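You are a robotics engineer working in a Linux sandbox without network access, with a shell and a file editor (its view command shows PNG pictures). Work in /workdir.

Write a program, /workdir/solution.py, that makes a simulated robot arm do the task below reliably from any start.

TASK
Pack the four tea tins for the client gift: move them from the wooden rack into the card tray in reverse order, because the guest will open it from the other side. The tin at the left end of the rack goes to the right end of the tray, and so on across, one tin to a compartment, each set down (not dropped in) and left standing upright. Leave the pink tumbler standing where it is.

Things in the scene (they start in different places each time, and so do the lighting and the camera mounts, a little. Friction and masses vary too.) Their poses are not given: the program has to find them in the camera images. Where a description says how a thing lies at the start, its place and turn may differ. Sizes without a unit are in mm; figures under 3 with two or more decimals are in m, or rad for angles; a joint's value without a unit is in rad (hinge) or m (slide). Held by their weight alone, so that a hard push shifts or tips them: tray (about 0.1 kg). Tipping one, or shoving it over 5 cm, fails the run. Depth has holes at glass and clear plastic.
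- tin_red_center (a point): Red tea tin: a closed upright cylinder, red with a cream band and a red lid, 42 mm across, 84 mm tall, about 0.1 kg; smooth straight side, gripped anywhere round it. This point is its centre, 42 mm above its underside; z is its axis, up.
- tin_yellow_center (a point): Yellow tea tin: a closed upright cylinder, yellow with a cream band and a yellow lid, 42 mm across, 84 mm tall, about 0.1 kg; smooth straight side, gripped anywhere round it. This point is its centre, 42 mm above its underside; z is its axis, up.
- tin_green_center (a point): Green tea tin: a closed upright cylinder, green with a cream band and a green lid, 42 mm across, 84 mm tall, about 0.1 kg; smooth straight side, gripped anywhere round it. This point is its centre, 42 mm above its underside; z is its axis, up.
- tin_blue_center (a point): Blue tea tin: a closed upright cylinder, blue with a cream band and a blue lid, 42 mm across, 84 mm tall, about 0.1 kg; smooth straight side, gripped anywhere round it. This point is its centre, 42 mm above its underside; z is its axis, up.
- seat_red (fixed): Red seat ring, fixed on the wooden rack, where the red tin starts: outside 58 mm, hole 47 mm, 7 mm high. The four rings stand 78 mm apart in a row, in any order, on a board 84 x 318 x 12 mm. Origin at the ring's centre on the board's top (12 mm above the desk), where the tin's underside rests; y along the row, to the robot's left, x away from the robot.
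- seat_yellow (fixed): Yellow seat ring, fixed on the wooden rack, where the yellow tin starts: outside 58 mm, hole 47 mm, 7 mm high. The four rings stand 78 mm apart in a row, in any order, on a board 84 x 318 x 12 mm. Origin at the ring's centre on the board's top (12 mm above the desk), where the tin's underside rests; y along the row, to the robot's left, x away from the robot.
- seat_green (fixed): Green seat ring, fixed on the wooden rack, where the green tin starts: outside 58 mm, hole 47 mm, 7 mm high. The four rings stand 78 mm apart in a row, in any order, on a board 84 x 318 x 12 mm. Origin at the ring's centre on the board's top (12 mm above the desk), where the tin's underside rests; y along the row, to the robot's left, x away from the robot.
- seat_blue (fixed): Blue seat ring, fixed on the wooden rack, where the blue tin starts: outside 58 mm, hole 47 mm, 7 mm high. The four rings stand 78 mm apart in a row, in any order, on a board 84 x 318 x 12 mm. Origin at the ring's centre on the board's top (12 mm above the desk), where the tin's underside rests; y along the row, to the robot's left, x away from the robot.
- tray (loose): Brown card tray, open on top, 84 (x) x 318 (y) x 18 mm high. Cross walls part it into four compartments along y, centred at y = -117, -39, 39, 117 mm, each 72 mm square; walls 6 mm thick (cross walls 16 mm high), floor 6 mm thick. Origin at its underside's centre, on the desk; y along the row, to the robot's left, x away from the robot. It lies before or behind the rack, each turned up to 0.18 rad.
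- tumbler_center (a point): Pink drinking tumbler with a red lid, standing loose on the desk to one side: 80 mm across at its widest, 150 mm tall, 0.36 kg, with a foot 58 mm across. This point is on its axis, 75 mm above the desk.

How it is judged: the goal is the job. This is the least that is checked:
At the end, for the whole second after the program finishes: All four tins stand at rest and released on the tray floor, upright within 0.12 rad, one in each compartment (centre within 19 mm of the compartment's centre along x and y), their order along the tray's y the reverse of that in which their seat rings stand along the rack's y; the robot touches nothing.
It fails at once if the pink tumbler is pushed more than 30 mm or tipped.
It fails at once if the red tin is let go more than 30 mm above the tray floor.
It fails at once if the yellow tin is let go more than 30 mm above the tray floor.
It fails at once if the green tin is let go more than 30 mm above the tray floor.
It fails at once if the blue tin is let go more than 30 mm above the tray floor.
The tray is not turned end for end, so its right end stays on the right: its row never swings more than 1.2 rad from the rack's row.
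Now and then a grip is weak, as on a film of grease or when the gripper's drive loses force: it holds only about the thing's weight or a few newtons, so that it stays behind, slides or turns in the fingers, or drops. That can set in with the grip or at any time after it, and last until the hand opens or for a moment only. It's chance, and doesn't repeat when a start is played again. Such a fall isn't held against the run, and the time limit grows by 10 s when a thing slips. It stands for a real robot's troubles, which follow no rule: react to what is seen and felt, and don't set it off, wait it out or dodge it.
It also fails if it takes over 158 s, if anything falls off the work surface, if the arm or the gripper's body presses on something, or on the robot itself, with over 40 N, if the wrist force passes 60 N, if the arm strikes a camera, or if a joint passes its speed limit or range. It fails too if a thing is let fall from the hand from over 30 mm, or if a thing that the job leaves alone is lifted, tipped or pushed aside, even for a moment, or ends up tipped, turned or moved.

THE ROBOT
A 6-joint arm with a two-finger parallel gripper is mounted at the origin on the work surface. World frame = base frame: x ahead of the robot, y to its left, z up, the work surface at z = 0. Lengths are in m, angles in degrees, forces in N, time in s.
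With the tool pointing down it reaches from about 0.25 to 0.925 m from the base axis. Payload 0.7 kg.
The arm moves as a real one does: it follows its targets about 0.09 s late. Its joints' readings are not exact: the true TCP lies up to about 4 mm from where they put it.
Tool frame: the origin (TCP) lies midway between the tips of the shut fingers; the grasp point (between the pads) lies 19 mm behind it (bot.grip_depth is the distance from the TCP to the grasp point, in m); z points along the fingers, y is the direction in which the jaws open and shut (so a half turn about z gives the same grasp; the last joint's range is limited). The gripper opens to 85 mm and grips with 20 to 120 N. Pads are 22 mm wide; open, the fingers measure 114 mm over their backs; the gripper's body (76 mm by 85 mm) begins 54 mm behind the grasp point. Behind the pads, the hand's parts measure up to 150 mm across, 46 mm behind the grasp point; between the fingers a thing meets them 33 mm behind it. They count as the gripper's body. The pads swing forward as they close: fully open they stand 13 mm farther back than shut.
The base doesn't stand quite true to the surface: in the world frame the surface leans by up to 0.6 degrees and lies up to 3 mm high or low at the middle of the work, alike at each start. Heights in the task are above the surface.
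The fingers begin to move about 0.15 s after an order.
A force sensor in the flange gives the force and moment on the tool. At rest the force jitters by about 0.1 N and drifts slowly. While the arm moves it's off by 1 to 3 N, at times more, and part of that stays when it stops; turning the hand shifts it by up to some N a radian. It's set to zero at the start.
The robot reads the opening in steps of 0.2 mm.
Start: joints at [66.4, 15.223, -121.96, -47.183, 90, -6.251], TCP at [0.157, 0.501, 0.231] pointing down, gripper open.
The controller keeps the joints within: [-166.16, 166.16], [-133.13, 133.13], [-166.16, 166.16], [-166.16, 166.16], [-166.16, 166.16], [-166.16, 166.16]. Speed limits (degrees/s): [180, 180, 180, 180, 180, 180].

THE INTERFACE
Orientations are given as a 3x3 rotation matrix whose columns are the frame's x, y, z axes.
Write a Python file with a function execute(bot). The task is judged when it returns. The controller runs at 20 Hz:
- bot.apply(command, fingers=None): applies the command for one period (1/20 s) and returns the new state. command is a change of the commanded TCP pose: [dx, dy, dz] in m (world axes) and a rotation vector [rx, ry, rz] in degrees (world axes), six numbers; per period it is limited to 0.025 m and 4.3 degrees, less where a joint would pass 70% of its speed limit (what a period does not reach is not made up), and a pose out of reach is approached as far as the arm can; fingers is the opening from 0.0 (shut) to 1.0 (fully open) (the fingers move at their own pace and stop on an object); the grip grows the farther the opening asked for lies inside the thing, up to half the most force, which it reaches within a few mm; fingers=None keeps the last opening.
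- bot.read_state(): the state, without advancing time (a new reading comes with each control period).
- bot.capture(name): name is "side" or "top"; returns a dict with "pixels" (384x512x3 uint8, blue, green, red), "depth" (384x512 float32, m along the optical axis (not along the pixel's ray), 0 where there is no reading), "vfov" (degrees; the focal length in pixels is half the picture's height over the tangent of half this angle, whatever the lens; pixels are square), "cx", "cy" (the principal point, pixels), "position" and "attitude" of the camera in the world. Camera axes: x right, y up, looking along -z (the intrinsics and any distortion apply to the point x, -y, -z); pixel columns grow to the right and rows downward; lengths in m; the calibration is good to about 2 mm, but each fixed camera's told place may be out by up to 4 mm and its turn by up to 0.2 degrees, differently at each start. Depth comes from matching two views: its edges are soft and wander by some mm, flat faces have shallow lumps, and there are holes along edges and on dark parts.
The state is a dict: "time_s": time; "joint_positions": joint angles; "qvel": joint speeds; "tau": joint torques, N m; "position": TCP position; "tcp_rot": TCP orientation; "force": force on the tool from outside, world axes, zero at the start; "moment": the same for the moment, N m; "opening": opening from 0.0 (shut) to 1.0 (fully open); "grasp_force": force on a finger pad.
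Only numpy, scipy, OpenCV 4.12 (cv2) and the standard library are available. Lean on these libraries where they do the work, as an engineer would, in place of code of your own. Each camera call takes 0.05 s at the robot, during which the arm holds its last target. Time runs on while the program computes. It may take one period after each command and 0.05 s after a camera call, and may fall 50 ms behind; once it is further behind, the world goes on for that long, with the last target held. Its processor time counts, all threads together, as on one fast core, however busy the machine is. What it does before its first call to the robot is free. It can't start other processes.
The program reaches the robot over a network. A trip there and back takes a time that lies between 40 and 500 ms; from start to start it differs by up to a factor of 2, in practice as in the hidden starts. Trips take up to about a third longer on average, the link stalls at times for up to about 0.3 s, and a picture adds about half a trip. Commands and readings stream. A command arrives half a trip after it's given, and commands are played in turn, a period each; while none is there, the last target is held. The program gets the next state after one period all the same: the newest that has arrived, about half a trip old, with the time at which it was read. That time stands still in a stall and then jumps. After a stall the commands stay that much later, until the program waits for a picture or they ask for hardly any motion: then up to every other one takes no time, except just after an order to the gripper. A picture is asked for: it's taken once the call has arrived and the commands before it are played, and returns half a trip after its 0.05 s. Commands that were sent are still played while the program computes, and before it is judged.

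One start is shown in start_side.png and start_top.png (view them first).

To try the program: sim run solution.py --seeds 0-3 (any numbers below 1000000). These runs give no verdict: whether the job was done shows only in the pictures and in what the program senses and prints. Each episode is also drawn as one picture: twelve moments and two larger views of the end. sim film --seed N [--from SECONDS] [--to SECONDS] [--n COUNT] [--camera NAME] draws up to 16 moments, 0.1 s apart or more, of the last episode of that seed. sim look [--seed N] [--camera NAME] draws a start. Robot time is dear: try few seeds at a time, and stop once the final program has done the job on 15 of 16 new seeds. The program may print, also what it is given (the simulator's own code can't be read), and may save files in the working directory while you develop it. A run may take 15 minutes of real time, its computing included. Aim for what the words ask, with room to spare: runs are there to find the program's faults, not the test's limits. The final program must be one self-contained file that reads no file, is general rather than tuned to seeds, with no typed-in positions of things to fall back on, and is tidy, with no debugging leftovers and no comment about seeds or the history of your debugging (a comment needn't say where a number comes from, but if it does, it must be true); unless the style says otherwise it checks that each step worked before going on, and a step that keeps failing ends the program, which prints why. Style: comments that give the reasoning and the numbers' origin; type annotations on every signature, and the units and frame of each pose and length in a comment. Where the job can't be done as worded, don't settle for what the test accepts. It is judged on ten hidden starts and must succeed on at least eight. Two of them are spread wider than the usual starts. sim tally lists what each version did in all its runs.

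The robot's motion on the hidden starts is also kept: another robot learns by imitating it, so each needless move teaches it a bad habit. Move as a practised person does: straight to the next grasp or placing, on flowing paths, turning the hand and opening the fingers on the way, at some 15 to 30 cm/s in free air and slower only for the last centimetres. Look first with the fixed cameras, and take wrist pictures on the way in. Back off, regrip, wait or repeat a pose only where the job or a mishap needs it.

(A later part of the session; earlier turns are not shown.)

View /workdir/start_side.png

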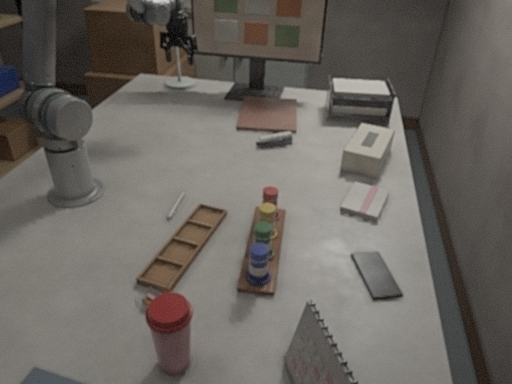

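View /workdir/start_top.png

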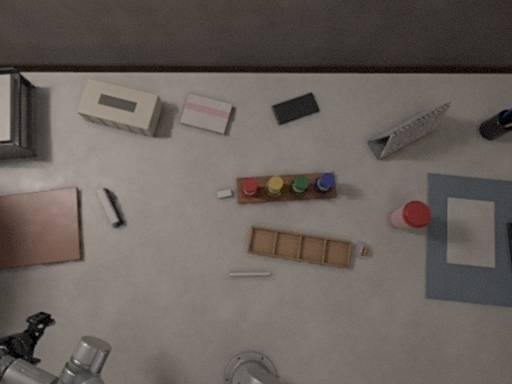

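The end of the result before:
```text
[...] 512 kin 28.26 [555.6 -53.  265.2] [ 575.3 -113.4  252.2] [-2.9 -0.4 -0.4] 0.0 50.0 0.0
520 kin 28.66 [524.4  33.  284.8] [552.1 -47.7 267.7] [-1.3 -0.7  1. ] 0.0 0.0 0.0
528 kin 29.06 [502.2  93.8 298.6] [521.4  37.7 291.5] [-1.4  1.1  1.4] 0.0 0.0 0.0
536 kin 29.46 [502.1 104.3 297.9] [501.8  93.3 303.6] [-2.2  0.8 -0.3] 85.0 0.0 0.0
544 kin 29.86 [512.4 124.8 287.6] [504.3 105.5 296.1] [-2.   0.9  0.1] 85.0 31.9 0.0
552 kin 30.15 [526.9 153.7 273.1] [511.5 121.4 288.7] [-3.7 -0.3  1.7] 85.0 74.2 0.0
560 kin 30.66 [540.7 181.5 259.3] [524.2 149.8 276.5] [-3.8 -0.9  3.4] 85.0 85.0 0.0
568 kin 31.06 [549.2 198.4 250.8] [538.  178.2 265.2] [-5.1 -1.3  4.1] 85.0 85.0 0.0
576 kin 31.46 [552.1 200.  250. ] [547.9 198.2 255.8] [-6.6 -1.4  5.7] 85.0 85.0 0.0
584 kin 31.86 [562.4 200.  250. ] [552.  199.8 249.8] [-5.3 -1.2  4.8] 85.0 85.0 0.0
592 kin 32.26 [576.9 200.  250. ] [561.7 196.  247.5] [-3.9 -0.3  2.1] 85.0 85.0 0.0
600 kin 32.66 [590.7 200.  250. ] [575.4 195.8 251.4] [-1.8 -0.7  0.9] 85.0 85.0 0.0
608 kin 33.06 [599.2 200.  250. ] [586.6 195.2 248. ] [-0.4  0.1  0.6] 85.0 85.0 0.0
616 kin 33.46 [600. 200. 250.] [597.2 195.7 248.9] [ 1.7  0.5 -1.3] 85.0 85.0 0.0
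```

View /workdir/pics/film_5_0.png

```bash
cd /workdir; python3 - <<'E'
import pickle,numpy as np,cv2,glob
L,C=pickle.load(open('/workdir/data/e1.pkl','rb'))
for f in sorted(glob.glob('data/g*')): print(pickle.load(open(f,'rb'))['caps'][0][1]['position'])
print(C[0][1]['position'])
cv2.imwrite('v1.png',np.vstack([np.hstack([c[1]['pixels'],c[2]['pixels']]) for c in C]))
E
```

View /workdir/v1.png

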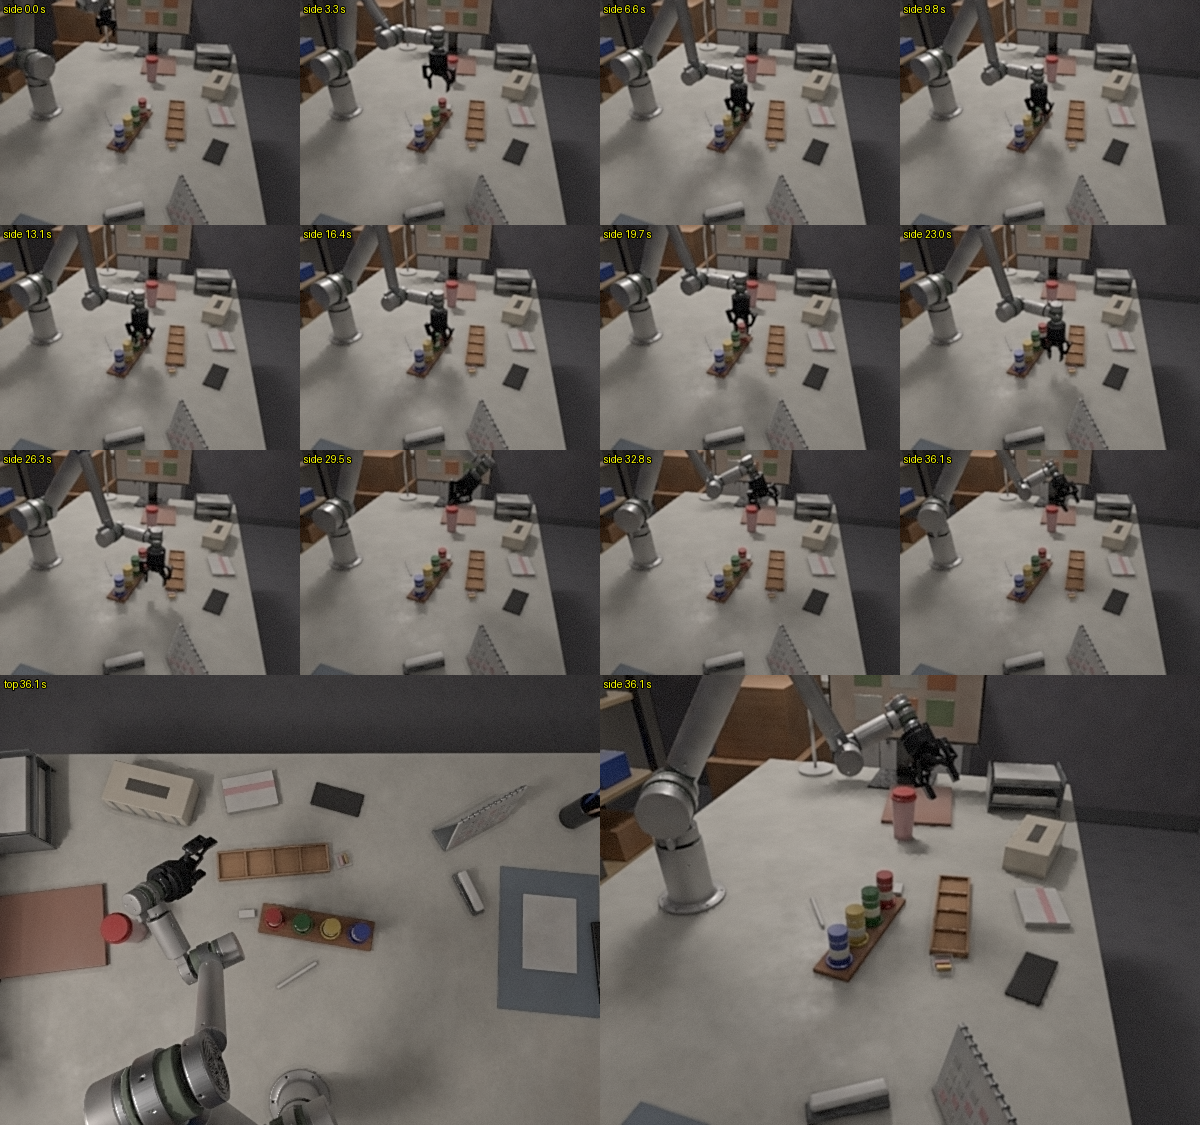

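```text
[0.34053238 0.02392837 1.22673754]
[0.35484521 0.00780903 1.22576258]
[ 0.34690706 -0.00288297  1.19867193]
[0.33101335 0.00651719 1.2220305 ]
[ 0.34690706 -0.00288297  1.19867193]
```

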